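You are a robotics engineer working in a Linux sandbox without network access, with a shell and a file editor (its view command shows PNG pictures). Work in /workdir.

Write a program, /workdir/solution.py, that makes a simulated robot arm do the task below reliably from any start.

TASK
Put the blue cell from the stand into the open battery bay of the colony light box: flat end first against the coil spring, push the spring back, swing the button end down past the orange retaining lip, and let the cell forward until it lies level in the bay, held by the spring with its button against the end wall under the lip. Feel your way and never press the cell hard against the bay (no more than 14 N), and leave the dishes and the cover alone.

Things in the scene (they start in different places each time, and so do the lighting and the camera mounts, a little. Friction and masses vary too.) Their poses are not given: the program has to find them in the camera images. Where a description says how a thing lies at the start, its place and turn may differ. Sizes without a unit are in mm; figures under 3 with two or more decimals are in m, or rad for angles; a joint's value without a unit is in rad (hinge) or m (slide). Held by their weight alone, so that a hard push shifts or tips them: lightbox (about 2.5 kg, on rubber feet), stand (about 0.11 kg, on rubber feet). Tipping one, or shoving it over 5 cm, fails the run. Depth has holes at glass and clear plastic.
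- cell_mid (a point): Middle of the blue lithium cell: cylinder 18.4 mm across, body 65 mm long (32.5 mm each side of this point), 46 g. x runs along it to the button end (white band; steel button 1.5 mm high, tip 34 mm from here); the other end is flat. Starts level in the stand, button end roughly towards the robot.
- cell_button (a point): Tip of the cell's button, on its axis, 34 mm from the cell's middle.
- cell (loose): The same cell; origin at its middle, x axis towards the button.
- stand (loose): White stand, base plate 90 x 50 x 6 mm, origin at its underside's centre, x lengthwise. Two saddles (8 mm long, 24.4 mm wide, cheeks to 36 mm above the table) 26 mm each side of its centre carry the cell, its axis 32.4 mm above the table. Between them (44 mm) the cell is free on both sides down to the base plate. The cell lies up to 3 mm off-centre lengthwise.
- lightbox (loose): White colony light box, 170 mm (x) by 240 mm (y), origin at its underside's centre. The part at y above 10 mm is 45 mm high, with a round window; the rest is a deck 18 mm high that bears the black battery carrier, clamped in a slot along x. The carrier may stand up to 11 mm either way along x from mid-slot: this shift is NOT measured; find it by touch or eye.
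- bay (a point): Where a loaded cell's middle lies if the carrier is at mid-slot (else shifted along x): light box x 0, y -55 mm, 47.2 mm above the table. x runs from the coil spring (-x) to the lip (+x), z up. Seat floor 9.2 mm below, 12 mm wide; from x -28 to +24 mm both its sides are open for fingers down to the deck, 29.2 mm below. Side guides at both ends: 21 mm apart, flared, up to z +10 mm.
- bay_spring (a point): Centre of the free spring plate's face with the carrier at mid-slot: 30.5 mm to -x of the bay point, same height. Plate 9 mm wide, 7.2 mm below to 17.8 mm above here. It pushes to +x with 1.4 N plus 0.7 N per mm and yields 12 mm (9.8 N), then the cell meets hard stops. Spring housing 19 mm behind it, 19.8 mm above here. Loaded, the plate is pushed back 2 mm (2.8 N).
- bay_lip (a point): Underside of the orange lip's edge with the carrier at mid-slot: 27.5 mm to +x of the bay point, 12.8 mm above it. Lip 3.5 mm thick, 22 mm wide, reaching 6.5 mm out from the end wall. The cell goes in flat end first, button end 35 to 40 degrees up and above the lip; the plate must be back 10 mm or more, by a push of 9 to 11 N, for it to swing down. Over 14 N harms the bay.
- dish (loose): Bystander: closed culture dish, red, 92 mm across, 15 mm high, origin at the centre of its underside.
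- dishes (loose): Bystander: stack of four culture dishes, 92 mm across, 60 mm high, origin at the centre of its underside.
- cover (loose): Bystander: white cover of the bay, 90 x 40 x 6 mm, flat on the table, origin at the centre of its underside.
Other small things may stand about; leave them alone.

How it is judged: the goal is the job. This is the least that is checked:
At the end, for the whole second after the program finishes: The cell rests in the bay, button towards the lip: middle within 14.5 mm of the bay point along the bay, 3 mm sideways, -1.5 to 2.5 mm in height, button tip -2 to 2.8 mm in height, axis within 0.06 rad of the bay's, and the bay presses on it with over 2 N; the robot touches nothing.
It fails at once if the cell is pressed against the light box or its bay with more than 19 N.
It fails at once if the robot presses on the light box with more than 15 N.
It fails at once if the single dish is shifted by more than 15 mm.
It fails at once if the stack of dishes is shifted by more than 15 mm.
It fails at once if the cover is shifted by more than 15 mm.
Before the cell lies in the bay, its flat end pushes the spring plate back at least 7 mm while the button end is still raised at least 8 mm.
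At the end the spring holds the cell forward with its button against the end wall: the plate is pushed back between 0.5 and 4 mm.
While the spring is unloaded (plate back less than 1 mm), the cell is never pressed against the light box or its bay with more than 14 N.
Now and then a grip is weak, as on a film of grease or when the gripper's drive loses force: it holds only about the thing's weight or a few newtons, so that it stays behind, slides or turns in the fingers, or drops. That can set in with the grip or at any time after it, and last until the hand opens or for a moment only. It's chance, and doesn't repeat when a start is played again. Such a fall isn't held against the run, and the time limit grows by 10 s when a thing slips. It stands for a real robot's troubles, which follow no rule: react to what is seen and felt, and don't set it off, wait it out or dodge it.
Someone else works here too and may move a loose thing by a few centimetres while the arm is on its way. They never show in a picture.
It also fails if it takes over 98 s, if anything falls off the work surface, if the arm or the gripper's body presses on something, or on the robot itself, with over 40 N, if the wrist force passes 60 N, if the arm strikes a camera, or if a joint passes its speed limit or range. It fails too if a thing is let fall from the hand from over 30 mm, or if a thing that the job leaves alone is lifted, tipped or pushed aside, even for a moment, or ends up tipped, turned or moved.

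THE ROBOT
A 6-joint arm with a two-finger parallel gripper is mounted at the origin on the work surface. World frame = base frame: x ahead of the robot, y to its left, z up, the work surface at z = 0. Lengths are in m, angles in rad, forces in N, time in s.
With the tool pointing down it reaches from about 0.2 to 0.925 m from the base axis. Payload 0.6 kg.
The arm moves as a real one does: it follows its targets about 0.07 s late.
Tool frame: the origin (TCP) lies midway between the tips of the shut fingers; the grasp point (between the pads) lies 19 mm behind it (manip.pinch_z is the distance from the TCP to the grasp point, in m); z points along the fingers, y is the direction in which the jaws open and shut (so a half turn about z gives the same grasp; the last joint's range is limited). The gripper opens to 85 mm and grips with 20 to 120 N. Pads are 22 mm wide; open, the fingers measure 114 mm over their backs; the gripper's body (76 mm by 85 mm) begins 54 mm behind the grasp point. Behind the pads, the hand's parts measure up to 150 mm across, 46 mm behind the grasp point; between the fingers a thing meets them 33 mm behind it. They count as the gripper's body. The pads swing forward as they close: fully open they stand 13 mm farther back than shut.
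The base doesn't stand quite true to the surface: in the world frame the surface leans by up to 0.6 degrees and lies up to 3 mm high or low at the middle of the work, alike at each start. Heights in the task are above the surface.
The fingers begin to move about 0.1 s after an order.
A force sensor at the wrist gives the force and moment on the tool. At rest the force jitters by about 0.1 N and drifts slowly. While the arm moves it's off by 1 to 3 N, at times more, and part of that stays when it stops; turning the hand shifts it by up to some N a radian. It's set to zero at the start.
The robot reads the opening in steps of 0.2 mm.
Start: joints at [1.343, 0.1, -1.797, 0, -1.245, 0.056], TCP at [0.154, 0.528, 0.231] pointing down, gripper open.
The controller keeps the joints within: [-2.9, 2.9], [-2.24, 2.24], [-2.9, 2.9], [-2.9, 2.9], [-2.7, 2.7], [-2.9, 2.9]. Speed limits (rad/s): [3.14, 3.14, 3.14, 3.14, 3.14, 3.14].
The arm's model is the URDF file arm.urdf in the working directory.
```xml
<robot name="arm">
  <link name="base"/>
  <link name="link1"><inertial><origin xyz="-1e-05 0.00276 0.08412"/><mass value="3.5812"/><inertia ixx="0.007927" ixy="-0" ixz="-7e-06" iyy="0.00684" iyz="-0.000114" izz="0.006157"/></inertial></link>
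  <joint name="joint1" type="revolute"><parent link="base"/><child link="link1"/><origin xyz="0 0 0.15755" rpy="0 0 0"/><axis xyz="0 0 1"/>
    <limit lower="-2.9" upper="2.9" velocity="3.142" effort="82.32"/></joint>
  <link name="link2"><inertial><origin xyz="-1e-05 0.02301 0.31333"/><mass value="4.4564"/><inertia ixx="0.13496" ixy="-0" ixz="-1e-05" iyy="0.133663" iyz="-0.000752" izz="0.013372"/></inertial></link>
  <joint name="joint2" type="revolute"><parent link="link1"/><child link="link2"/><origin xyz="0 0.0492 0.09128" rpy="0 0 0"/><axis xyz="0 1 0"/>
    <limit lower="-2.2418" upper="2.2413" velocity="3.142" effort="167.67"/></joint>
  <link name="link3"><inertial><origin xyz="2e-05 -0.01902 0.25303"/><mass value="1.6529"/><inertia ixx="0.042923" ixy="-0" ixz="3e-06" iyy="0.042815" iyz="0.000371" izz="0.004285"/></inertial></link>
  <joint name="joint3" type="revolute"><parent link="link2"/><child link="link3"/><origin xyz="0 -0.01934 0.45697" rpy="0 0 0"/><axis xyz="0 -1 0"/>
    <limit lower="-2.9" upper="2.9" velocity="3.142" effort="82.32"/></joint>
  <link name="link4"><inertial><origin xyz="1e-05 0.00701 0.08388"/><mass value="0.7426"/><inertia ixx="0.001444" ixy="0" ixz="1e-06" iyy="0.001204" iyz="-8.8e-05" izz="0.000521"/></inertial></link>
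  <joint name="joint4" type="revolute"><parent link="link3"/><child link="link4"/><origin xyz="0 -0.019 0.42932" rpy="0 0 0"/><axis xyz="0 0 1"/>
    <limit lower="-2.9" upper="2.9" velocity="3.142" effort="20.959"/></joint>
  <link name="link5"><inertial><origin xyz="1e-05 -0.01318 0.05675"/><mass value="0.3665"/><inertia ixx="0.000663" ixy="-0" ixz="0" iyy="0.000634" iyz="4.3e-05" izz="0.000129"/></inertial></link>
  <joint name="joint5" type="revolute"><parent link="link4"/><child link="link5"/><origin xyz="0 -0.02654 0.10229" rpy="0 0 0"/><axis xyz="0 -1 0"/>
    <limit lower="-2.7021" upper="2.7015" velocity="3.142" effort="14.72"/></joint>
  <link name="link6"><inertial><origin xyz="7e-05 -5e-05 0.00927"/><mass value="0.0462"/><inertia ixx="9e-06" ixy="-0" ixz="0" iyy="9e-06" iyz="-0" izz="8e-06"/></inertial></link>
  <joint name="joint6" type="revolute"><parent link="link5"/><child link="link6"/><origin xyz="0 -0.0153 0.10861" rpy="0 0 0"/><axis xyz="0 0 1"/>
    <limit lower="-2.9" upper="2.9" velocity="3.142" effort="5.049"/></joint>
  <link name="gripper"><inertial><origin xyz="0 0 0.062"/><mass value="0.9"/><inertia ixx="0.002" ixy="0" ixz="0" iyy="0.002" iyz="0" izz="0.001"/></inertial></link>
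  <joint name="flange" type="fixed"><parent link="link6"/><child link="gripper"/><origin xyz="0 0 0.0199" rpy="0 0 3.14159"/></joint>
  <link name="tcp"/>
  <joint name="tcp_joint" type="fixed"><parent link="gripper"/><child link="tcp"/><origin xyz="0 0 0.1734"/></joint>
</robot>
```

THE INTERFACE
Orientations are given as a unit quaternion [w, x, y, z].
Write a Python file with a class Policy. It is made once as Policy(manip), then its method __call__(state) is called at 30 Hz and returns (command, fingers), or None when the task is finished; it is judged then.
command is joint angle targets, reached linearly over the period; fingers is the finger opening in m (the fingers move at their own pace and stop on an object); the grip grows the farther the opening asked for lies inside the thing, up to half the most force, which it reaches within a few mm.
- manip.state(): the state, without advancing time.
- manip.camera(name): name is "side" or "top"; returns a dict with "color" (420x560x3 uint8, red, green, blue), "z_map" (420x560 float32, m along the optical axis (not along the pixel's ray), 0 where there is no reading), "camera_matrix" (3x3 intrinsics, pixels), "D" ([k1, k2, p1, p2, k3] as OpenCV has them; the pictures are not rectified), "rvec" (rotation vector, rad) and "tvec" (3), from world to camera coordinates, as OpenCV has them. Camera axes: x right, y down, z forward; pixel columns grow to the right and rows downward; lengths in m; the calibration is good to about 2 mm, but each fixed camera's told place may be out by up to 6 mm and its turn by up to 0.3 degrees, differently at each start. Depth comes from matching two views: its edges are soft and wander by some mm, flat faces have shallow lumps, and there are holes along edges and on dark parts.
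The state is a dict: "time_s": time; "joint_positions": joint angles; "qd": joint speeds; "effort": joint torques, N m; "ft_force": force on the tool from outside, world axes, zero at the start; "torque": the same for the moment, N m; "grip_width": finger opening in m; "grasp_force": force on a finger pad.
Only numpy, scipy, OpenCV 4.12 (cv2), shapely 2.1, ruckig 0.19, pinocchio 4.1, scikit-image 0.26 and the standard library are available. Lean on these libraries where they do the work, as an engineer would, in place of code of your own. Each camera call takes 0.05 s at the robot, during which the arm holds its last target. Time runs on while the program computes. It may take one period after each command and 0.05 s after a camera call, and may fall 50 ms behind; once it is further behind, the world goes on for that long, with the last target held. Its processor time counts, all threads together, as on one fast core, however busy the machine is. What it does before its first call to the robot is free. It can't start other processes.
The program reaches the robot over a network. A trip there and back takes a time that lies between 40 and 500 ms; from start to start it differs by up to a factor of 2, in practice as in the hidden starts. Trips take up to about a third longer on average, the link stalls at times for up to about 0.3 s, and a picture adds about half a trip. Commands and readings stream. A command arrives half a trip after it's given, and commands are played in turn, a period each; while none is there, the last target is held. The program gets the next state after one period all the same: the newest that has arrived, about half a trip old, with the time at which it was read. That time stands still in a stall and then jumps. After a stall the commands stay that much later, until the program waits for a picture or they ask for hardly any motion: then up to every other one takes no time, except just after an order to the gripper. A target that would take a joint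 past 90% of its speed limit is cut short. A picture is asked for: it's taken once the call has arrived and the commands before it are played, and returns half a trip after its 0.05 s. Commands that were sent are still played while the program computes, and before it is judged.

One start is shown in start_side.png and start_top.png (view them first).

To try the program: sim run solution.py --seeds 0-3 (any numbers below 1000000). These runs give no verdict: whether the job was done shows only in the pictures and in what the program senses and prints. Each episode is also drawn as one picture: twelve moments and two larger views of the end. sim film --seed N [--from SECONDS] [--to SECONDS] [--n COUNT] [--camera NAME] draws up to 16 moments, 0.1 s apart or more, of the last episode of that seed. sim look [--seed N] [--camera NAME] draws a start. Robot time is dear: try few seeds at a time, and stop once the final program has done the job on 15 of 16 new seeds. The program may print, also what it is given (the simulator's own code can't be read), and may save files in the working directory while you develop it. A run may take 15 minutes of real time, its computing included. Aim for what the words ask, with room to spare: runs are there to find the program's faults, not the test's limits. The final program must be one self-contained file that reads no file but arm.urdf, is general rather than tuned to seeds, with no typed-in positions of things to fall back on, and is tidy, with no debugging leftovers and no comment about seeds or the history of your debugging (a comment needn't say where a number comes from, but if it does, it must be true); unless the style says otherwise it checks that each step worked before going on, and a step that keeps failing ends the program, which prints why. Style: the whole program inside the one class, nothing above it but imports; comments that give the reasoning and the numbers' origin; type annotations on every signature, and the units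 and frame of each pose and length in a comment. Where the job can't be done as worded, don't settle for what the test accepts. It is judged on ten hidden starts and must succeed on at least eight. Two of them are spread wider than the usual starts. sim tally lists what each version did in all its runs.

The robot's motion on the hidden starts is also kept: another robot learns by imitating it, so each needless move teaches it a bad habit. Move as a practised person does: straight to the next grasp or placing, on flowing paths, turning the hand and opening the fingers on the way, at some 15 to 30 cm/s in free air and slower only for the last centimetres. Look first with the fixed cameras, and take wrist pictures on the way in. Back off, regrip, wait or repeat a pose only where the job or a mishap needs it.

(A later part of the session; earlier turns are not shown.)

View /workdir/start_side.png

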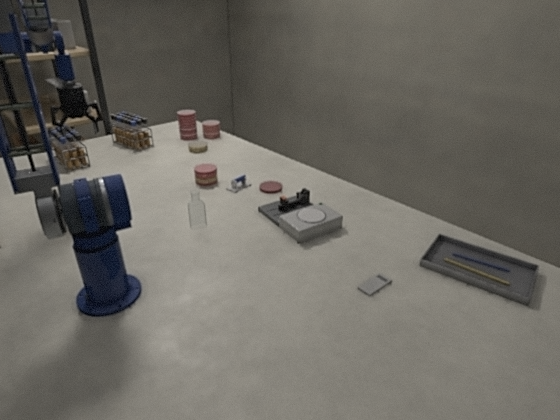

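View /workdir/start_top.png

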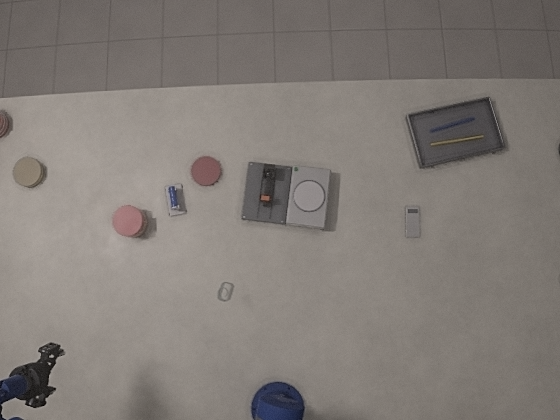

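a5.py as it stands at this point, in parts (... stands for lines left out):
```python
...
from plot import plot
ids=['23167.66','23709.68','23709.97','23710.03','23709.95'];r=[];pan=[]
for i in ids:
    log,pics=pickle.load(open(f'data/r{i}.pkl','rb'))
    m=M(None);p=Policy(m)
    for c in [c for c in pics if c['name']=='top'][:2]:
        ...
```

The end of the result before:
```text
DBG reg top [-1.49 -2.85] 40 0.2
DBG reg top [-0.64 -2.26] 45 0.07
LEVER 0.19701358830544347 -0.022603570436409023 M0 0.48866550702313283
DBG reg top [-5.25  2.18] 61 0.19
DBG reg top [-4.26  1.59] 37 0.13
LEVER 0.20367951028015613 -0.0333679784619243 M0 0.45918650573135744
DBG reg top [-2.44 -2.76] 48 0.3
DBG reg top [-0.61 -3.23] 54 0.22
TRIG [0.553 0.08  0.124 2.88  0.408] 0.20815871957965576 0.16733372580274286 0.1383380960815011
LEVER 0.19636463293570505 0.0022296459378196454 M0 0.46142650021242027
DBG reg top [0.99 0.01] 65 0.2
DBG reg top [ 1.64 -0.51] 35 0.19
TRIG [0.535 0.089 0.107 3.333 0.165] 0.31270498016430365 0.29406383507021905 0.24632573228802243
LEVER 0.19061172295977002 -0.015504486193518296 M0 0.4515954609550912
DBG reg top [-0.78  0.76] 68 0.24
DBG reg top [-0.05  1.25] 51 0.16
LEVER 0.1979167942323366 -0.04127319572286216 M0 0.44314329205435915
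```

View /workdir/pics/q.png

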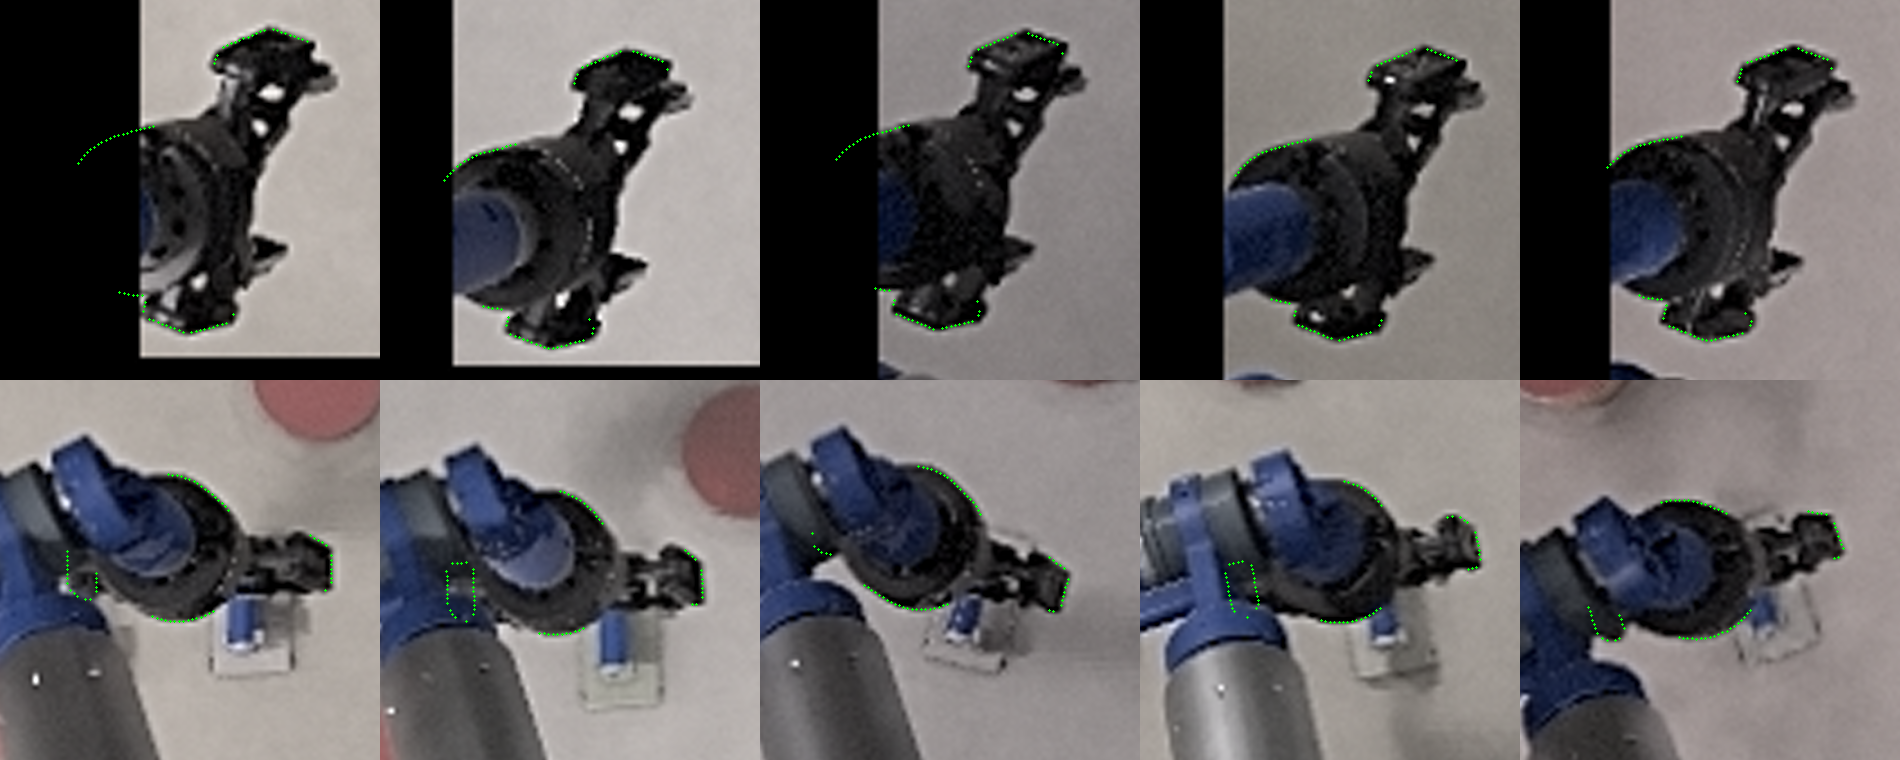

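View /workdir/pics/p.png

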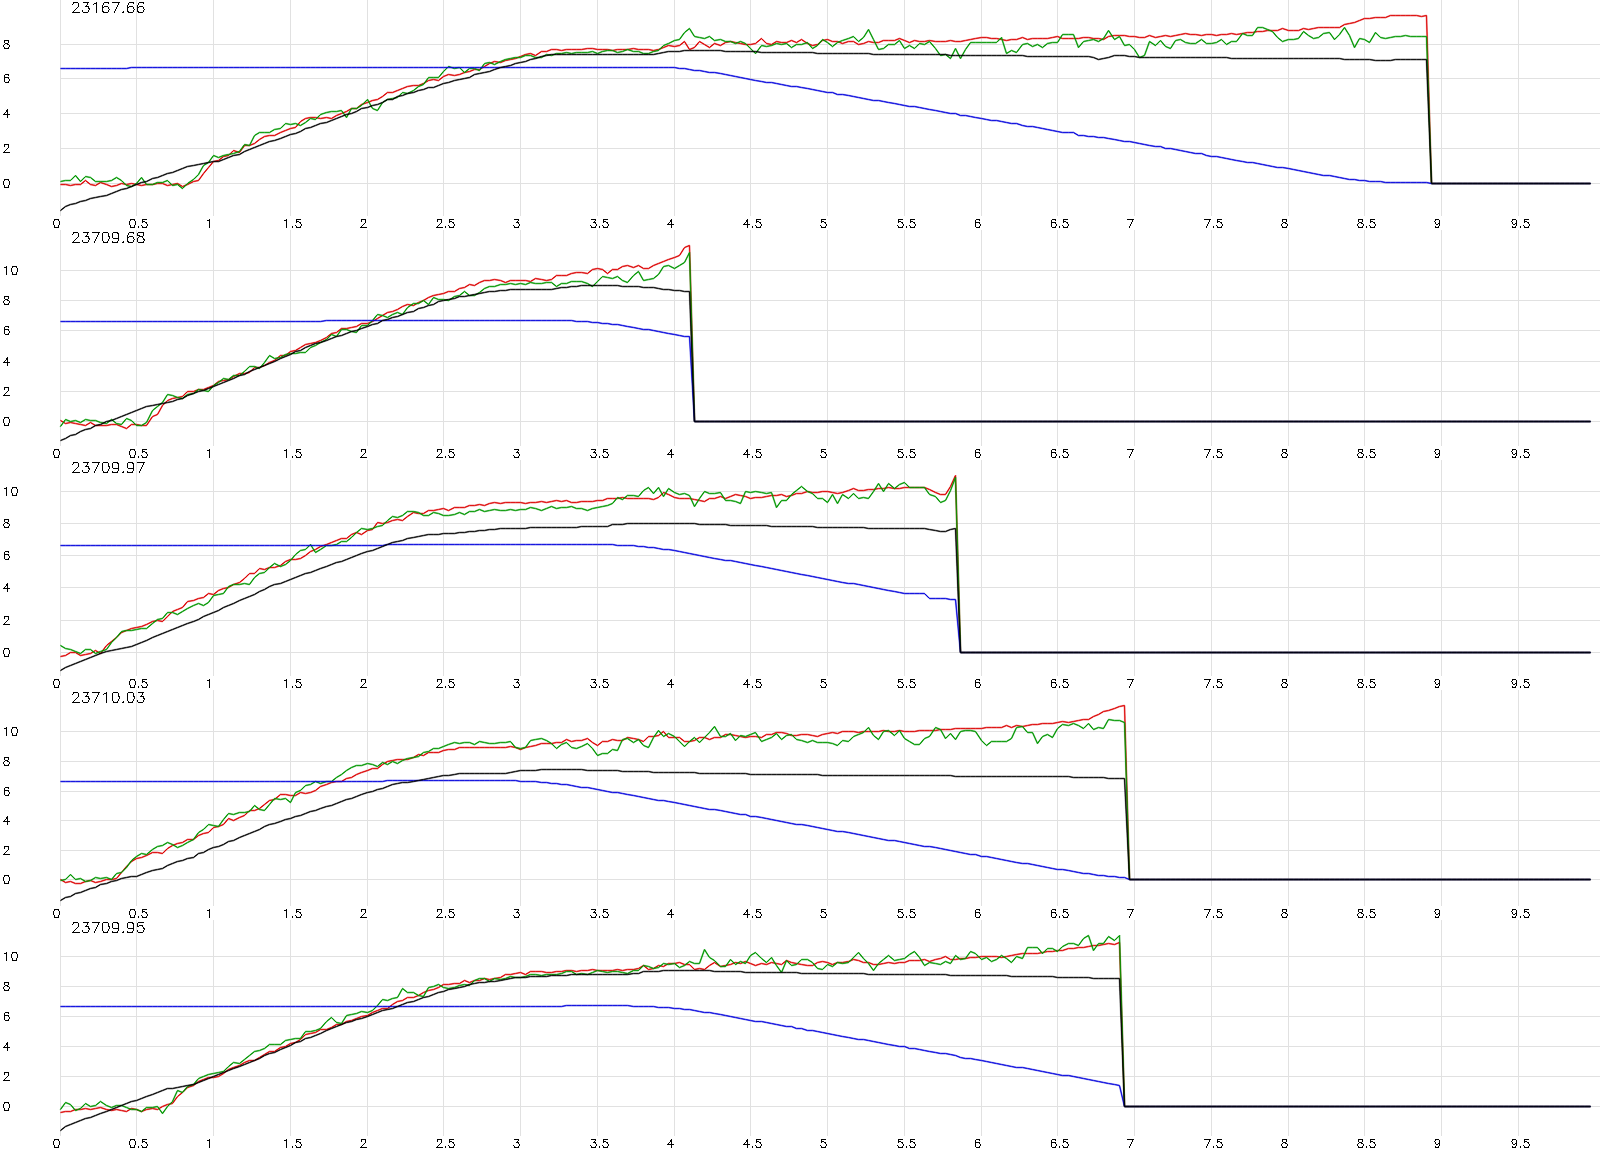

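```bash
cd /workdir; cp solution.py v2sol.py; cat > ed.py <<'E'
import re
class Ed:
    def __init__(s,f='solution.py'):s.f=f;s.t=open(f).read()
    def rep(s,a,b):
        assert s.t.count(a)==1,(s.t.count(a),a);s.t=s.t.replace(a,b)
    def fn(s,name,new=''):
        m=re.search(r'^(    @staticmethod\n)?    def '+name+r'\(.*?(?=^    def |^    @|^    # -----|\Z)',s.t,re.S|re.M);assert m,name
        s.t=s.t[:m.start()]+(new.strip('\n')+'\n\n' if new else '')+s.t[m.end():]
    def save(s):open(s.f,'w').write(s.t.rstrip('\n')+'\n')
E
cat > p1.py <<'E'
from ed import Ed
e=Ed()
e.rep('''    PUSH = 9.3  # N: the plate is 11.3 mm back, between the 10 mm needed and the hard stops at 12 mm''','''    PUSH = 9.1  # N: the plate is 11 mm back, between the 10 mm needed and the hard stops at 12 mm''')
e.rep('LIP_MIDDLE = 0.035 ','LIP_MIDDLE = 0.0355 ')
e.rep('''    ARM_GIVE = 0.00017  # m/N by which the arm falls short of its target when it pushes along the bay
''','''    ARM_GIVE = 0.00024  # m/N by which the arm falls short of its target when it pushes along the bay
    SENSOR = 0.197  # m from the TCP back to the point about which the wrist's moment is read
    SAG = 0.735  # N m, the moment of the hand's and cell's weight, per sine of the tilt
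    SWING_DRIFT = (0.0024, 0.0024)  # m per sine of the tilt that the loaded corner strays back and down in the swing
''')
e.rep('''    SWING_Z = RADIUS + 0.002  # m, bay frame: the corner's height, mid-way in the 3.6 mm play between seat and lip''','''    SWING_Z = RADIUS + 0.0015  # m, bay frame: the corner's height, within the 3.6 mm play between seat and lip''')
e.rep('''        self.tare = np.zeros(3)  # N, bay frame: the force reading with nothing touched''','''        self.tare = np.zeros(4)  # what wrench() reads with nothing touched''')
e.rep('''        self.sightings: list[tuple[np.ndarray, np.ndarray]] = []  # points of the hand (m) and where they showed (px)
        self.side_shift: np.ndarray | None = None  # px by which the side camera's pictures are off
''','''        self.sightings: list[tuple] = []  # a point of the hand (m), where it showed (px) and how surely (px)
        self.bay: np.ndarray | None = None  # pose of the bay frame
        self.lip_area = 0.0  # px, the most that has been seen of the lip
''')
e.fn('job','''
    def job(self) -> Iterator[None]:
        """Looks, picks and loads until a picture shows the cell in its place."""
        self.top, self.side = self.shoot("top"), self.shoot("side")
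        self.register(self.top, 0.4)  # the hand is in the picture's corner, and seen aslant
        self.update_bay()
        self.cell = None if self.bay is None else self.find_cell()
        if self.cell is None:
            raise self.Hopeless("the cell or the light box is not in sight")
        yield from self.approach()
        for _ in range(self.ATTEMPTS):
            lookout = self.cell
            try:
                in_bay = self.in_bay(self.cell[:3])
                square = yield from self.pick()
                if in_bay and not square:
                    yield from self.back_out()
                elif not square:
                    yield from self.set_down()
                    lookout = self.target
                else:
                    if not in_bay:
                        yield from self.carry()
                    lookout = self.bay
                    yield from self.load()
            except self.Mishap as mishap:
                print(f"At {self.state['time_s']:.1f} s {mishap}.")
                yield from self.brake()
            yield from self.let_go()
            yield from self.look_for_cell(lookout)
            if self.is_loaded():
                print("The cell lies in the bay.")
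                return
        raise self.Hopeless(f"the cell is not in the bay after {self.ATTEMPTS} attempts")
''')
e.fn('approach','''
    def approach(self) -> Iterator[None]:
        """Brings the open hand just over the cell, registers the top camera on it there and sees what has moved."""
        hover = self.backed(self.cell, 0.045)
        try:
            yield from self.travel(self.backed(hover, 0.08), hover)
        except self.Mishap as mishap:
            raise self.Hopeless(mishap) from mishap
        side, top = self.shoot("side"), self.shoot("top")
        if not self.register(top, 0.15):
            print("The hand's outline is unclear over the cell; relying on the first picture.")
        # The hand now hides the cell from above. It is placed anew in the first picture and followed from the side.
        cell = self.find_cell()
        cell = None if cell is None else self.follow(side, cell, [(-0.04, 0.04, -0.015, 0.015, 0.002)])
        self.top, self.side = top, side
        self.update_bay()
        if cell is None:
            print("The cell is no longer where it was.")
            yield from self.look_for_cell(self.cell)
        else:
            self.cell = cell
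''')
e.rep('''                if not self.is_loaded() and not self.lies_in_bay():''','''                if not self.in_bay(cell[:3]):''')
e.fn('pick','''
    def pick(self) -> Generator[None, None, bool]:
        """Grips the cell. Returns whether it sits squarely enough in the fingers to be loaded."""
        grasp, opening, square = self.plan_grasp()
        self.fingers = opening
        # The last centimetres run along the fingers, however far to the side the hand starts.
        rise = self.target[2] - grasp[2]
        yield from self.travel(self.backed(grasp, rise), self.backed(grasp, rise / 2), grasp, speed=0.2)
        if not (yield from self.grip(self.SHUT if opening < 0.05 else 2 * self.HALF - 0.01)):
            raise self.Mishap("the fingers got no firm hold of the cell")
        return square
''')
e.rep('''        cell, in_bay = self.cell, self.lies_in_bay()''','''        cell, in_bay = self.cell, self.in_bay(self.cell[:3])''')
e.rep('''            return self.backed(cell, -self.depth), self.READY, True''','''            return self.backed(cell, -self.depth), self.READY, not in_bay or cell[4] > self.CLEAR''')
e.rep('''    PUSH = ''','''    CLEAR = np.radians(23.5)  # from this tilt on the button end is above the lip: sin = (9.2 + 16.3) / 65
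    PUSH = ''')
e.fn('grip','''
    def grip(self, opening: float) -> Generator[None, None, bool]:
        """Closes the fingers to an opening (m) inside the cell; returns whether they press on it properly."""
        self.fingers = opening
        for _ in range(round(1.5 / self.DT)):
            if self.state["grasp_force"] > 40:  # N; a sound grip gives 58
                self.holding = self.state["grip_width"] > opening + 0.0035
                break
            if self.state["grip_width"] > opening + 0.014:
                self.tare = self.wrench()
            yield
        return self.holding
''')
e.fn('carry','''
    def carry(self) -> Iterator[None]:
        """Takes the cell to just over the bay, tilting it on the way, and sees if the light box has been moved."""
        hover = self.hand_at(self.entry()) + [0, 0, 0.04, 0, 0]
        yield from self.travel(self.backed(self.target, 0.05), self.backed(self.target, 0.11),
                               hover + [0, 0, 0.04, 0, 0], hover)
        # The lip and the top of the box's high part show from the side, under the hand.
        faces = [(0.02, 0.05, -0.015, 0.015, self.LIP_TOP), (-0.1, 0.1, 0.06, 0.18, 0.045 - self.BAY_Z)]
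        bay = self.follow(self.shoot("side"), self.bay, faces)
        if bay is not None:
            self.bay = bay
            return
        print("The light box is no longer where it was.")
        yield from self.travel(self.target + [0, 0.12, 0.01, 0, 0])
        self.top = self.shoot("top")
        if not self.update_bay():
            raise self.Hopeless("the light box is not in sight")
''')
e.rep('''        wanted = self.target[3] + self.bay[3] - self.cell[3] if self.target[2] < 0.07 else self.target[3]
        heading = np.clip(self.nearest(wanted, ahead), ahead - 2.3, ahead + 2.3)''','''        heading = np.clip(self.nearest(self.target[3] + self.bay[3] - self.cell[3], ahead), ahead - 2.3, ahead + 2.3)''')
e.fn('load','''
    def load(self) -> Iterator[None]:
        """Pushes the spring back, swings the cell down and lets it forward under the lip."""
        entry = self.hand_at(self.entry())
        rise = np.array([0, 0, max(self.target[2] - entry[2], 0), 0, 0])
        yield from self.travel(entry + rise, entry + rise / 2, entry, speed=0.1)
        self.corner = self.entry()
        try:
            yield from self.find_plate()
            yield from self.push(0.008, 0.014)
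            for _ in range(3):
                if (yield from self.swing(0.0)):
                    break
                # Below the lip's top, its edge stops a slipping cell within 2 mm and the spring wedges it there.
                if self.pose[4] > self.CLEAR - 0.03:
                    raise self.Mishap("the cell slid in the fingers during the swing")
                print("The cell slipped against the lip; gripping it anew.")
                yield from self.regrip()
                yield from self.push(0.003, 0.006)
            else:
                raise self.Mishap("the cell keeps slipping")
        except self.Mishap:
            if self.holding:
                yield from self.back_out()
            raise
        yield from self.settle()
''')
e.fn('step','''
    def step(self, along: float = 0.0, up: float = 0.0, limit: float = 12.5) -> Iterator[None]:
        """Moves the corner for one period at speeds (m/s, bay frame); more force than the limit (N) is a mishap."""
        # Yielding sideways lets the guides centre the cell. The gain suits 7 N/mm of stiffness and 0.5 s of delay.
        self.corner[:3] += np.array([along, 0.0002 * self.beyond(self.felt()[1][1], 0.7), up]) * self.DT
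        self.target = self.hand_at(self.corner)
        yield
        self.check_hold()
        if np.linalg.norm(self.felt()[1]) > limit:
            raise self.Mishap("the cell met something hard in the bay")

    @staticmethod
    def beyond(force: float, band: float) -> float:
        """The part of a force (N) outside a dead band (N) about zero."""
        return force - np.clip(force, -band, band)
''')
e.fn('find_plate','''
    def find_plate(self) -> Iterator[None]:
        """Creeps up to the spring plate, taking the sensor's zero in the gap before it."""
        start, free = self.corner[0], []
        self.tare = self.wrench()
        while True:
            at, force = self.felt()
            # The readings trail the commands: at first they show the hand still coming down.
            if abs(at[2] - self.corner[2]) < 0.003:
                if at[0] > start - 0.0015:
                    free.append(self.wrench())
                    self.tare = np.median(free, axis=0)
                elif force[0] > 1.8:  # N, past the spring's preload of 1.4
                    print('DBG plate', round((at[0] + (force[0] - 1.4) / self.SPRING_FELT - self.PLATE_X) * 1000, 1), self.tare.round(2), len(free))
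                    return
            if self.corner[0] < self.PLATE_X - 0.009:
                raise self.Mishap("the spring was not felt")
            yield from self.step(-0.006)
''')
e.fn('push','''
    def push(self, speed: float, reach: float) -> Iterator[None]:
        """Pushes the plate back until it resists with PUSH, at up to a speed (m/s) and over at most a reach (m)."""
        end = self.felt()[0][0] - reach - self.PUSH * self.ARM_GIVE
        foremost = -np.inf
        while True:
            at, force = self.felt()
            if force[0] > self.PUSH - 0.5:  # the commands under way add the rest
                print('DBG pushed', (at * 1000).round(1), force.round(2), (self.corner * 1000).round(1))
                return
            # Where the spring's line meets zero force (m, bay frame) stays put as long as the cell is held fast.
            origin = at[0] + force[0] / self.SPRING_FELT
            foremost = max(foremost, origin)
            if origin < foremost - 0.003 or self.corner[0] < end:
                raise self.Mishap("the cell slid in the fingers instead of pushing the spring")
            # Aiming from the measured place and force keeps the link's delay out of the loop.
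            goal = origin - self.PUSH / self.SPRING_FELT - self.PUSH * self.ARM_GIVE
            yield from self.step(-np.clip(5 * (self.corner[0] - goal), 0.0007, speed))
''')
e.fn('swing','''
    def swing(self, tilt: float, limit: float = 12.5) -> Generator[None, None, bool]:
        """Turns the cell to a tilt about its corner, keeping the spring back. Returns False if the grip gives way."""
        start = self.corner[3]
        for turned in self.ramp(tilt - start, 0.18, 0.3):
            force = self.felt()[1]
            if force[0] < 6:
                return False
            drift = np.multiply(self.SWING_DRIFT, np.sin(self.corner[3]) - np.sin(start + turned)) / self.DT
            self.corner[3] = start + turned
            # Yielding up and down lets the corner rest on one spot of the plate instead of scraping along it.
            yield from self.step(drift[0] + 0.0008 * (force[0] - self.PUSH),
                                 drift[1] + 0.0002 * self.beyond(force[2], 2.0), limit)
        print('DBG swung', (self.felt()[0] * 1000).round(1), self.felt()[1].round(2), (self.corner * 1000).round(1))
        return True
''')
e.fn('regrip','''
    def regrip(self) -> Iterator[None]:
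        """Opens and closes the fingers on the cell, with the hand back where it was when the slip was felt."""
        self.corner = self.felt()[0]
        self.corner[0] = min(self.corner[0], self.anchor)
        yield from self.let_go()
        yield from self.travel(self.hand_at(self.corner), speed=0.03)
        if not (yield from self.grip(self.SHUT)):
            raise self.Mishap("the fingers got no firm hold of the cell")
'''.replace("        self.corner[0] = min(self.corner[0], self.anchor)\n",""))
e.fn('settle','''
    def settle(self) -> Iterator[None]:
        """Lets the level cell forward until the end wall takes the spring's force, and presses it onto its seat."""
        start = self.felt()[0][0]
        yield from self.ease_forward()
        print('DBG wall', (self.felt()[0] * 1000).round(1), self.felt()[1].round(2), (self.corner * 1000).round(1), round(1000 * (self.felt()[0][0] - start), 1))
        if self.felt()[0][0] < start + 0.006:  # the wall is 9 mm on
            print("The spring's force went too soon; gripping the cell anew.")
            yield from self.regrip()
        while self.felt()[1][2] < 4.5 and self.corner[2] > self.RADIUS - 0.003:  # N, more than the ends' friction
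            yield from self.step(0, -0.0012)
        print('DBG floor', (self.felt()[0] * 1000).round(1), self.felt()[1].round(2), (self.corner * 1000).round(1))

    def ease_forward(self) -> Iterator[None]:
        """Follows the spring forward until the cell no longer feels it, sinking to 1 mm above the seat on the way."""
        end = self.corner[0] + 0.016
        while self.corner[0] < end:
            at, force = self.felt()
            if force[0] < 1.2:
                return
            # Where the spring will be down to the 2.8 N it has with the button at the wall; from there on, slowly.
            wall = at[0] + (force[0] - 2.8) / self.SPRING_FELT - 2.8 * self.ARM_GIVE
            sink = np.clip(2 * (self.RADIUS + 0.001 - self.corner[2]), -0.002, 0)
            yield from self.step(np.clip(5 * (wall - self.corner[0]), 0.0015, 0.008), sink)
''')
e.fn('ease_off','''
    def back_out(self) -> Iterator[None]:
        """Frees a cell that didn't go in, raised and clear of the spring, so that let go it will lean on the lip."""
        at, force = self.felt()
        self.corner = at - [max(force[0], 0) * self.ARM_GIVE, 0, 0, 0]
        if at[3] < self.CLEAR + 0.05:
            yield from self.push(0.003, 0.006)
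            if not (yield from self.swing(np.radians(32), np.inf)):
                return
        while self.felt()[1][0] > 2.5 and self.corner[0] < self.PLATE_X:
            yield from self.step(0.007, limit=np.inf)
''')
e.fn('felt','''
    def wrench(self) -> np.ndarray:
        """The wrist's force (N) and its moment about y without that of the hand's weight (N m), in the bay frame."""
        axes = self.axes(self.bay[3])
        return np.r_[self.force @ axes, self.state["torque"] @ axes[:, 1] - self.SAG * np.sin(self.pose[4])]

    def felt(self) -> tuple[np.ndarray, np.ndarray]:
        """The measured corner, and the force on it (N, bay frame)."""
        point = self.tool.act(np.array([self.HALF, 0, -self.RADIUS - self.depth]))
        _, side, up, moment = self.wrench() - self.tare
        # The moment is much steadier in motion than the force reading, so the push is worked out from it.
        lever = (point - self.tool.act(np.array([0, 0, -self.SENSOR]))) @ self.axes(self.bay[3])
        return np.r_[self.in_bay_frame(point), self.pose[4]], np.array([(moment + lever[0] * up) / lever[2], side, up])
''')
e.fn('register','''
    def register(self, picture: dict, error: float) -> bool:
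        """Refits the top camera to all sightings of the hand, with this one of some error (px), if it shows."""
        shift = self.hand_shift(picture)
        if shift is None:
            return False
        centre = self.tool.act(np.array([0, 0, -0.12]))  # m, tool frame: amid the parts that make the outline
        self.sightings.append((centre, self.project(picture, centre)[0] + shift, [error]))
        points, seen, errors = map(np.array, zip(*self.sightings))
        # Pictures of the hand all over the table put the focal length 0.25 % above the one told.
        usual, spread = np.array([0, 0, 0, 0.0025]), np.array([0.01, 0.01, 0.003, 0.001])
        self.fix = least_squares(
            lambda fix: np.r_[((self.project(picture, points, fix) - seen) / errors).ravel(), (fix - usual) / spread],
            self.fix, x_scale=spread).x
        print('DBG fix', (self.fix * 1000).round(1))
        return True
''')
e.rep('''    def locate(self, picture: dict, pixels: np.ndarray, point: np.ndarray, normal: np.ndarray) -> np.ndarray:
        """Where (m) the rays of pixels meet the plane through a point (m) with a normal."""''','''    def locate(self, picture: dict, pixels: np.ndarray, height: float) -> np.ndarray:
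        """The points (m) at a height (m) that pixels show."""''')
e.rep('''rays * ((point - mount.translation) @ normal / (rays @ normal))[:, None]''','''rays * (height - mount.translation[2]) / rays[:, 2:]''')
e.fn('at_height')
e.fn('find_cell','''
    def find_cell(self) -> np.ndarray | None:
        """The cell's pose, from the blue patch of its size in the top picture; None if it is hidden, even in part."""
        rgb, height = self.top["rgb"], self.top["height"]
        blue = rgb[..., 2] - rgb[..., 0]
        by_arm = cv2.dilate((height > 0.11).astype(np.uint8), np.ones((3, 3))) > 0
        found = []
        for rows, columns in self.blobs(blue > 0.13, 60, 260):
            pixels, seen = np.c_[columns, rows], height[rows, columns]
            share = blue[rows, columns] / np.percentile(blue[rows, columns], 80)
            core = (share > 0.7) & np.isfinite(seen)
            if core.sum() < 15 or by_arm[rows, columns].sum() > 3:
                continue
            weight = np.clip(2 * share - 0.5, 0, 1)
            z = np.percentile(seen[core], 60) - 0.0063  # m; soft depth edges read the cell's back 3 mm low
            points = self.locate(self.top, pixels, z)
            spread, directions = np.linalg.eigh(np.cov(points[:, :2].T, aweights=weight, ddof=0))
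            width, length = np.sqrt(12 * spread)
            if 0.013 < width < 0.028 and 0.040 < length < 0.072:
                along = np.r_[directions[:, 1], 0]
                slope = np.polyfit(points[core] @ along, seen[core], 1)[0]
                print('DBG cell z', z.round(4), 'slope', slope.round(2), 'size', width.round(4), length.round(4))
                found.append((abs(length - 0.059) + abs(width - 0.02),
                              self.cell_pose(np.average(pixels, axis=0, weights=weight), z, along, slope)))
        return min(found, key=lambda entry: entry[0])[1] if found else None
''')
e.fn('cell_pose','''
    def cell_pose(self, pixel: np.ndarray, z: float, along: np.ndarray, slope: float) -> np.ndarray:
        """The cell's pose, given its blue part's middle (px), height (m), direction either way, and slope that way."""
        rough = self.locate(self.top, pixel, z)[0]
        if self.in_bay(rough) and abs(along @ self.axes(self.bay[3])[:, 0]) > 0.97:
            return self.pose_in_bay(pixel, z)
        # Depth tells the slope only to about 0.07, and a resting place's height is better known than seen.
        tilt = np.arctan(slope) if abs(slope) > 0.22 else 0.0
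        on_box = (abs(self.in_bay_frame(rough)[:2] - [0, 0.055]) < [0.096, 0.12]).all()
        for rest in () if on_box or tilt else (self.RADIUS, self.STAND_Z):
            z = rest if abs(z - rest) < 0.004 else z
        # The button end is white and goes on for some mm beyond the blue; the flat end does neither.
        axis, across = along * np.cos(tilt) + [0, 0, np.sin(tilt)], np.cross(along, [0, 0, 1])
        back = self.locate(self.top, pixel, z + 0.007)[0]
        patch = np.array([a * axis + b * across for a in (0.031, 0.0325, 0.034) for b in (-0.003, 0, 0.003)])
        ends = np.array([back + patch, back - patch])
        white = self.sample(self.top["rgb"][..., 0], self.project(self.top, ends)).reshape(2, -1).mean(axis=1)
        raised = np.nan_to_num(self.heights(ends) - ends[..., 2]).mean(axis=1)
        evidence = (white[0] - white[1]) / 0.1 + (raised[0] - raised[1]) / 0.004
        print('DBG ends', white.round(2), raised.round(4), evidence.round(1), 'toward robot', np.sign(-along @ rough))
        sign = 1 if (-along @ rough if z == self.STAND_Z else evidence) > 0 else -1  # in the stand it faces the robot
        heading = self.nearest(np.arctan2(sign * along[1], sign * along[0]), self.facing(rough))
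        return np.r_[self.cell_middle(pixel, z, sign * axis), heading, sign * tilt]

    def cell_middle(self, pixel: np.ndarray, z: float, axis: np.ndarray) -> np.ndarray:
        """The middle (m) of a cell at a height (m) and with an axis, whose blue is centred on a pixel."""
        # The camera sees the cell's back, on average a quarter of pi radii nearer than the axis.
        towards = self.mount.translation - self.locate(self.top, pixel, z)[0]
        towards -= (towards @ axis) * axis
        offset = np.pi / 4 * self.RADIUS * towards / np.linalg.norm(towards) - self.BAND / 2 * axis
        return np.r_[(self.locate(self.top, pixel, z + offset[2])[0] - offset)[:2], z]
''')
e.fn('leaning','''
    def pose_in_bay(self, pixel: np.ndarray, z: float) -> np.ndarray:
        """The pose of a cell that lies along the bay, given its blue part's middle (px) and height (m)."""
        axes, raised = self.axes(self.bay[3]), z - self.BAY_Z
        # With the flat end on the seat or just above it, the height tells the tilt roughly.
        tilt = np.arcsin(np.clip(raised / self.HALF, 0, 0.36))
        x = self.in_bay_frame(self.cell_middle(pixel, z, self.axes(self.bay[3], tilt)[:, 0]))[0]
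        if raised < 0.0055 or x < -0.002:  # held between the guides by the spring
            print('DBG inbay', round(x * 1000, 1), round(raised * 1000, 1))
            return np.r_[self.bay[:3] + axes @ [x, 0, raised], self.bay[3], tilt]
        # It stands on the seat and leans on the lip's edge, so its place along the bay fixes tilt and height.
        tilts = np.radians(np.arange(24, 45, 0.1))
        xs = (self.LIP_X - (self.LIP_TOP + self.RADIUS) / np.tan(tilts)
              + self.HALF * np.cos(tilts) - self.RADIUS * np.sin(tilts))
        for _ in range(4):
            tilt = np.interp(x, xs, tilts)
            z = self.BAY_Z - self.RADIUS + self.HALF * np.sin(tilt) + self.RADIUS * np.cos(tilt)
            middle = self.cell_middle(pixel, z, self.axes(self.bay[3], tilt)[:, 0])
            x = self.in_bay_frame(middle)[0]
        print('DBG leaning', (self.in_bay_frame(middle) * 1000).round(1), round(raised * 1000, 1), round(tilt, 3))
        return np.r_[middle, self.bay[3], tilt]
''')
e.fn('lies_in_bay','''
    def in_bay(self, point: np.ndarray) -> bool:
        """Whether a cell with its middle at a point (m) is in the bay, loaded or not."""
        return bool((abs(self.in_bay_frame(point) - [0, 0, 0.007]) < [0.02, 0.007, 0.014]).all())
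''')
e.fn('is_loaded','''
    def is_loaded(self) -> bool:
        """Whether the cell lies low in the bay with its white band under the lip; wedged, the band shows before it."""
        before_lip = [[x, y, self.RADIUS] for x in (0.021, 0.0225, 0.024) for y in (-0.003, 0, 0.003)]
        pixels = self.project(self.top, self.bay[:3] + before_lip @ self.axes(self.bay[3]).T)
        white = self.sample(self.top["rgb"][..., 0], pixels).mean()
        print('DBG final', (self.in_bay_frame(self.cell[:3]) * 1000).round(1), round(self.cell[4], 3), 'white', white.round(2))
        return self.in_bay(self.cell[:3]) and self.cell[2] < self.BAY_Z + 0.004 and white < 0.7
''')
e.fn('update_bay')
e.fn('find_bay','''
    def update_bay(self) -> bool:
        """Places the bay by the orange lip, which shifts with the carrier, and the box's edges, if they show."""
        rgb, lip_z = self.top["rgb"], self.BAY_Z + self.LIP_TOP
        orange = (rgb[..., 0] - rgb[..., 2] > 0.2) & (rgb[..., 1] - rgb[..., 2] > 0.04)
        found = []
        for rows, columns in self.blobs(orange & ~(abs(self.top["height"] - lip_z) > 0.02), 20, 90):
            # Brightness is sharper than colour in these pictures, and the lip is bright on black.
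            red = rgb[rows, columns, 0]
            weight = np.clip((red / np.percentile(red, 85) - 0.4) / 0.45, 0, 1)
            lip = np.average(self.locate(self.top, np.c_[columns, rows], lip_z), axis=0, weights=weight)
            heading, _ = self.match_box(lip, np.arange(0, 2 * np.pi, 0.12))
            heading, misfit = self.match_box(lip, heading + np.arange(-0.12, 0.12, 0.015))
            if misfit < 0.0075 and weight.sum() > 0.85 * self.lip_area:  # a partly hidden lip would mislead
                found.append((misfit, lip, heading, weight.sum()))
        if not found:
            return False
        misfit, lip, heading, area = min(found, key=lambda entry: entry[0])
        self.lip_area = self.lip_area or area
        for _ in range(3):
            heading += self.box_skew(lip, heading)
        place = lip - self.LIP_MIDDLE * self.axes(heading)[:, 0]
        print('DBG bay', place[:2].round(4), heading.round(4), misfit.round(4), self.dbg, area.round(1))
        self.bay = np.r_[place[:2], self.BAY_Z, self.nearest(heading, self.facing(place)), 0]
        return True
''')
e.rep("the most that has been seen of the lip","the whole lip's area in the top picture")
e.rep('''            self.update_bay()
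            cell = self.find_cell()
            if cell is not None:
                self.cell = cell
                if not self.in_bay(cell[:3]):
                    self.side = self.shoot("side")''','''            cell = self.find_cell()
            if cell is not None:
                self.cell = cell
                if not self.in_bay(cell[:3]) and self.update_bay():
                    self.side = self.shoot("side")''')
e.fn('sits_square')
e.fn('stayed','''
    def follow(self, side: dict, pose: np.ndarray, faces: list[tuple]) -> np.ndarray | None:
        """Where a thing that had a pose in the last side picture is in a new one; None if it can't be matched.

        Its faces are level rectangles (x from, x to, y from, y to, z), in m in the frame of the pose.
        """
        local = [np.mgrid[x0:x1:0.003, y0:y1:0.003, z:z + 1].reshape(3, -1).T for x0, x1, y0, y1, z in faces]
        anchor = pose[:3] + self.axes(pose[3]) @ local[0].mean(axis=0)
        # Roughly, by a patch at and below the first face: the hand is above it.
        u, v = np.rint(self.project(side, anchor)[0]).astype(int)
        match = cv2.matchTemplate(side["color"][v - 20:v + 30, u - 40:u + 41],
                                  self.side["color"][v - 4:v + 14, u - 14:u + 15], cv2.TM_CCOEFF_NORMED)
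        was, now = self.locate(side, [(u, v), np.add(cv2.minMaxLoc(match)[3], (u - 26, v - 16))], anchor[2])
        # Then closely, on fine detail only, which the arm's soft shadows leave alone.
        old, new = (cv2.GaussianBlur(grey, (0, 0), 0.8) - cv2.GaussianBlur(grey, (0, 0), 2.5)
                    for grey in (self.side["rgb"][..., 1], side["rgb"][..., 1]))
        points = np.vstack(local)

        def looks(image: np.ndarray, move: np.ndarray) -> np.ndarray:
            placed = pose[:3] + [move[0], move[1], 0] + points @ self.axes(pose[3] + move[2]).T
            return self.sample(image, self.project(side, placed))

        before = looks(old, np.zeros(3))
        move = least_squares(lambda move: looks(new, move) - before, np.r_[(now - was)[:2], 0], loss="cauchy",
                             f_scale=0.02, x_scale=[1, 1, 10], ftol=1e-4, max_nfev=12).x
        likeness = np.corrcoef(looks(new, move), before)[0, 1]
        print('DBG follow', (move * 1000).round(1), likeness.round(2))
        if likeness < 0.75:
            return None
        return pose + [move[0], move[1], 0, move[2], 0] if np.hypot(move[0], move[1]) > 0.002 else pose
''')
e.save()
E
python3 p1.py; cat > a6.py <<'E'
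import pickle,numpy as np,sys,time
from solution import Policy
from off import M
for i in sys.argv[1:]:
    log,pics=pickle.load(open(f'data/r{i}.pkl','rb'));print('==',i)
    m=M(None);p=Policy(m)
    def sh(k):m.d=pics[k];return p.shoot(pics[k]['name'])
    p.top=sh(0);p.register(p.top,.4);p.side=sh(1);p.update_bay();s=sh(2);t=sh(3);p.register(t,.15);c=p.find_cell();print(c.round(4))
    t0=time.time();p.follow(s,c,[(-0.04, 0.04, -0.015, 0.015, 0.002)]);print(time.time()-t0);p.top,p.side=t,s;p.update_bay();b0=p.bay
    for k in range(4,len(pics)):
        x=sh(k)
        if pics[k]['name']=='side':
            t0=time.time();p.follow(x,b0,[(0.02, 0.05, -0.015, 0.015, p.LIP_TOP), (-0.1, 0.1, 0.06, 0.18, 0.045 - p.BAY_Z)]);print(time.time()-t0)
        else:
            p.top=x;p.cell=p.find_cell()
            if p.cell is None or not p.in_bay(p.cell[:3]):p.update_bay();print('   moved by top',((p.bay-b0)*1000).round(1))
            if p.cell is not None:print('   loaded',p.is_loaded())
E
python3 a6.py 23167.66 23709.68 23709.97 23710.03 23709.95 | grep -v 'DBG reg'
```

```text
== 23167.66
DBG fix [-6.6 -2.   0.4  2.5]
DBG bay [ 0.5842 -0.0712] 2.7995 0.0039 [-0.7  0.3] 43.2
DBG fix [-5.1 -1.7  2.1  2.2]
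DBG cell z 0.0327 slope 0.01 size 0.0213 0.0601
DBG ends [1.07 0.9 ] [-0.0088 -0.0291] 6.8 toward robot 1.0
[0.5631 0.256  0.0324 3.1744 0.    ]
DBG follow [ 0.1  0.2 -5.7] 1.0
0.06527280807495117
DBG bay [ 0.5857 -0.0705] 2.8005 0.004 [-0.6  0.4] 44.3
DBG follow [ 0.2  0.  -1.3] 0.96
0.0707557201385498
DBG follow [0.  0.1 0.4] 0.96
0.06804752349853516
DBG bay [ 0.5851 -0.071 ] 2.798 0.0048 [-1.2 -0.1] 40.9
   moved by top [-0.6 -0.5  0.  -2.5  0. ]
== 23709.68
DBG fix [  4.1 -10.7  -0.    2.6]
DBG bay [ 0.6265 -0.0375] 3.4561 0.0042 [-2.  -0.8] 42.8
DBG fix [  3.8 -10.5  -0.    2.7]
DBG cell z 0.0318 slope -0.07 size 0.0202 0.0574
DBG ends [0.96 0.78] [-0.0036 -0.0249] 7.1 toward robot 1.0
[0.5965 0.2359 0.0324 3.1941 0.    ]
DBG follow [  0.4   0.7 -23.4] 0.99
0.05157780647277832
DBG bay [ 0.6265 -0.0371] 3.4537 0.0042 [-1.7 -0.1] 42.0
DBG cell z 0.0326 slope -0.13 size 0.0204 0.057
DBG ends [1.01 0.81] [-0.0019 -0.0198] 6.4 toward robot 1.0
DBG bay [ 0.6264 -0.0371] 3.4562 0.004 [-1.5 -0.1] 41.8
   moved by top [-0.2  0.   0.   2.4  0. ]
DBG final [ -55.8 -268.2  -14.8] 0.0 white 0.28
   loaded False
DBG follow [-0.3  0.1  2.9] 0.99
0.07170295715332031
DBG cell z 0.008 slope 0.06 size 0.0202 0.0574
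DBG ends [1.04 0.9 ] [-0.0053 -0.0117] 3.1 toward robot 1.0
DBG bay [ 0.6264 -0.037 ] 3.4553 0.0039 [-1.7 -0. ] 41.7
   moved by top [-0.1  0.1  0.   1.6  0. ]
DBG final [  -8.5 -167.5  -38. ] 0.0 white 0.3
   loaded False
DBG follow [0.1 0.2 0.6] 0.99
0.07401299476623535
DBG follow [-0.4  0.1  2.8] 0.94
0.06305193901062012
DBG cell z 0.0559 slope 0.56 size 0.0213 0.0459
DBG leaning [ 7.7 -2.  15.3] 8.7 0.534
DBG final [ 7.7 -2.  15.3] 0.534 white 0.64
   loaded False
DBG cell z 0.0561 slope 0.59 size 0.021 0.0472
DBG leaning [ 4.8 -2.1 14.4] 8.9 0.499
DBG final [ 4.8 -2.1 14.4] 0.499 white 0.88
   loaded False
DBG cell z 0.0572 slope 0.55 size 0.0212 0.0471
DBG leaning [ 4.8 -4.3 14.4] 10.0 0.498
DBG final [ 4.8 -4.3 14.4] 0.498 white 0.89
   loaded False
DBG cell z 0.0545 slope 0.46 size 0.0212 0.0474
DBG leaning [ 3.9 -1.8 14.2] 7.3 0.489
DBG final [ 3.9 -1.8 14.2] 0.489 white 0.95
   loaded False
== 23709.97
DBG fix [-6.3 -4.3  0.4  2.5]
DBG bay [ 0.5633 -0.0336] 2.8523 0.0041 [-1.  -0.1] 37.4
DBG fix [-7.6 -1.7  1.8  3.8]
DBG cell z 0.0322 slope -0.05 size 0.0202 0.0567
DBG ends [1.05 0.98] [-0.0114 -0.0267] 4.5 toward robot 1.0
[0.5545 0.2528 0.0324 2.9135 0.    ]
DBG follow [ 0.3  0.1 -2. ] 1.0
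0.0446162223815918
DBG bay [ 0.5622 -0.0307] 2.8572 0.004 [-1.   0.2] 38.3
DBG follow [16.4 -8.7  2.6] 0.84
0.05159163475036621
DBG bay [ 0.5784 -0.0394] 2.8557 0.0048 [-0.8  0.6] 40.6
   moved by top [16.2 -8.7  0.  -1.4  0. ]
DBG follow [17.2 -9.  -4.5] 0.92
0.04172801971435547
DBG follow [16.7 -8.8 -1.3] 0.85
0.061035871505737305
DBG cell z 0.0568 slope 0.39 size 0.0202 0.0515
DBG inbay -4.5 9.6
DBG final [-4.5 -0.   9.6] 0.3 white 0.79
   loaded False
DBG cell z 0.054 slope 0.33 size 0.0204 0.0518
DBG inbay -5.4 6.8
DBG final [-5.4  0.   6.8] 0.21 white 0.76
   loaded False
DBG cell z 0.0572 slope 0.31 size 0.0201 0.0517
DBG inbay -4.2 10.0
DBG final [-4.2 -0.  10. ] 0.312 white 0.79
   loaded False
DBG cell z 0.0575 slope 0.28 size 0.0203 0.052
DBG inbay -4.1 10.3
DBG final [-4.1 -0.  10.3] 0.322 white 0.73
   loaded False
DBG cell z 0.0565 slope 0.21 size 0.0203 0.0519
DBG inbay -4.4 9.3
DBG final [-4.4  0.   9.3] 0.291 white 0.76
   loaded False
DBG cell z 0.0552 slope 0.3 size 0.0204 0.0518
DBG inbay -4.5 8.0
DBG final [-4.5  0.   8. ] 0.248 white 0.81
   loaded False
== 23710.03
DBG fix [-1.1  3.7 -0.   2.5]
DBG bay [ 0.545  -0.1479] 3.1996 0.0044 [-1.4 -0.2] 40.8
DBG fix [-1.2  4.3  0.3  2.7]
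DBG cell z 0.0331 slope 0.02 size 0.0212 0.0596
DBG ends [0.99 0.94] [-0.0085 -0.0299] 5.9 toward robot 1.0
[0.5338 0.168  0.0324 3.3771 0.    ]
DBG follow [-0.4 -0.2  4.5] 1.0
0.021384239196777344
DBG bay [ 0.5449 -0.1474] 3.1961 0.0045 [-1.7 -0.3] 41.0
DBG follow [-13.2  21.    5.1] 0.83
0.04610800743103027
DBG bay [ 0.5318 -0.126 ] 3.1947 0.0048 [-1.6  0.2] 37.0
   moved by top [-13.1  21.4   0.   -1.4   0. ]
DBG follow [-12.9  21.   -0.1] 0.86
0.03849625587463379
DBG follow [-13.4  20.8   8.3] 0.86
0.04666304588317871
DBG cell z 0.0459 slope -0.11 size 0.0222 0.0537
DBG inbay -1.2 -1.3
DBG final [-1.2  0.  -1.3] 0.0 white 0.4
   loaded True
== 23709.95
DBG fix [ 0.8 -0.3 -0.   2.5]
DBG bay [ 0.5095 -0.0857] 2.8391 0.0036 [-0.3 -2.9] 41.7
DBG fix [3.5 0.2 3.1 2.2]
DBG cell z 0.0322 slope 0.05 size 0.0212 0.0597
DBG ends [0.8  0.72] [-0.0062 -0.0237] 5.1 toward robot 1.0
[0.4108 0.2346 0.0324 3.5146 0.    ]
DBG follow [ 0.1 -0.3 21. ] 0.97
0.01766490936279297
DBG bay [ 0.512  -0.0848] 2.8449 0.0039 [-0.4 -2.6] 43.5
DBG follow [ 0.1  0.  -0.7] 0.99
0.030544281005859375
DBG cell z 0.0512 slope 0.14 size 0.0213 0.0557
DBG inbay -3.6 4.0
DBG final [-3.6 -0.   4. ] 0.124 white 0.9
   loaded False
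DBG cell z 0.0504 slope 0.06 size 0.0215 0.0564
DBG inbay -3.7 3.2
DBG final [-3.7  0.   3.2] 0.098 white 0.87
   loaded False
DBG cell z 0.0503 slope 0.0 size 0.0213 0.0561
DBG inbay -3.7 3.1
DBG final [-3.7 -0.   3.1] 0.095 white 0.85
   loaded False
DBG cell z 0.0519 slope 0.03 size 0.0213 0.0563
DBG inbay -2.9 4.7
DBG final [-2.9 -0.   4.7] 0.144 white 0.76
   loaded False
```

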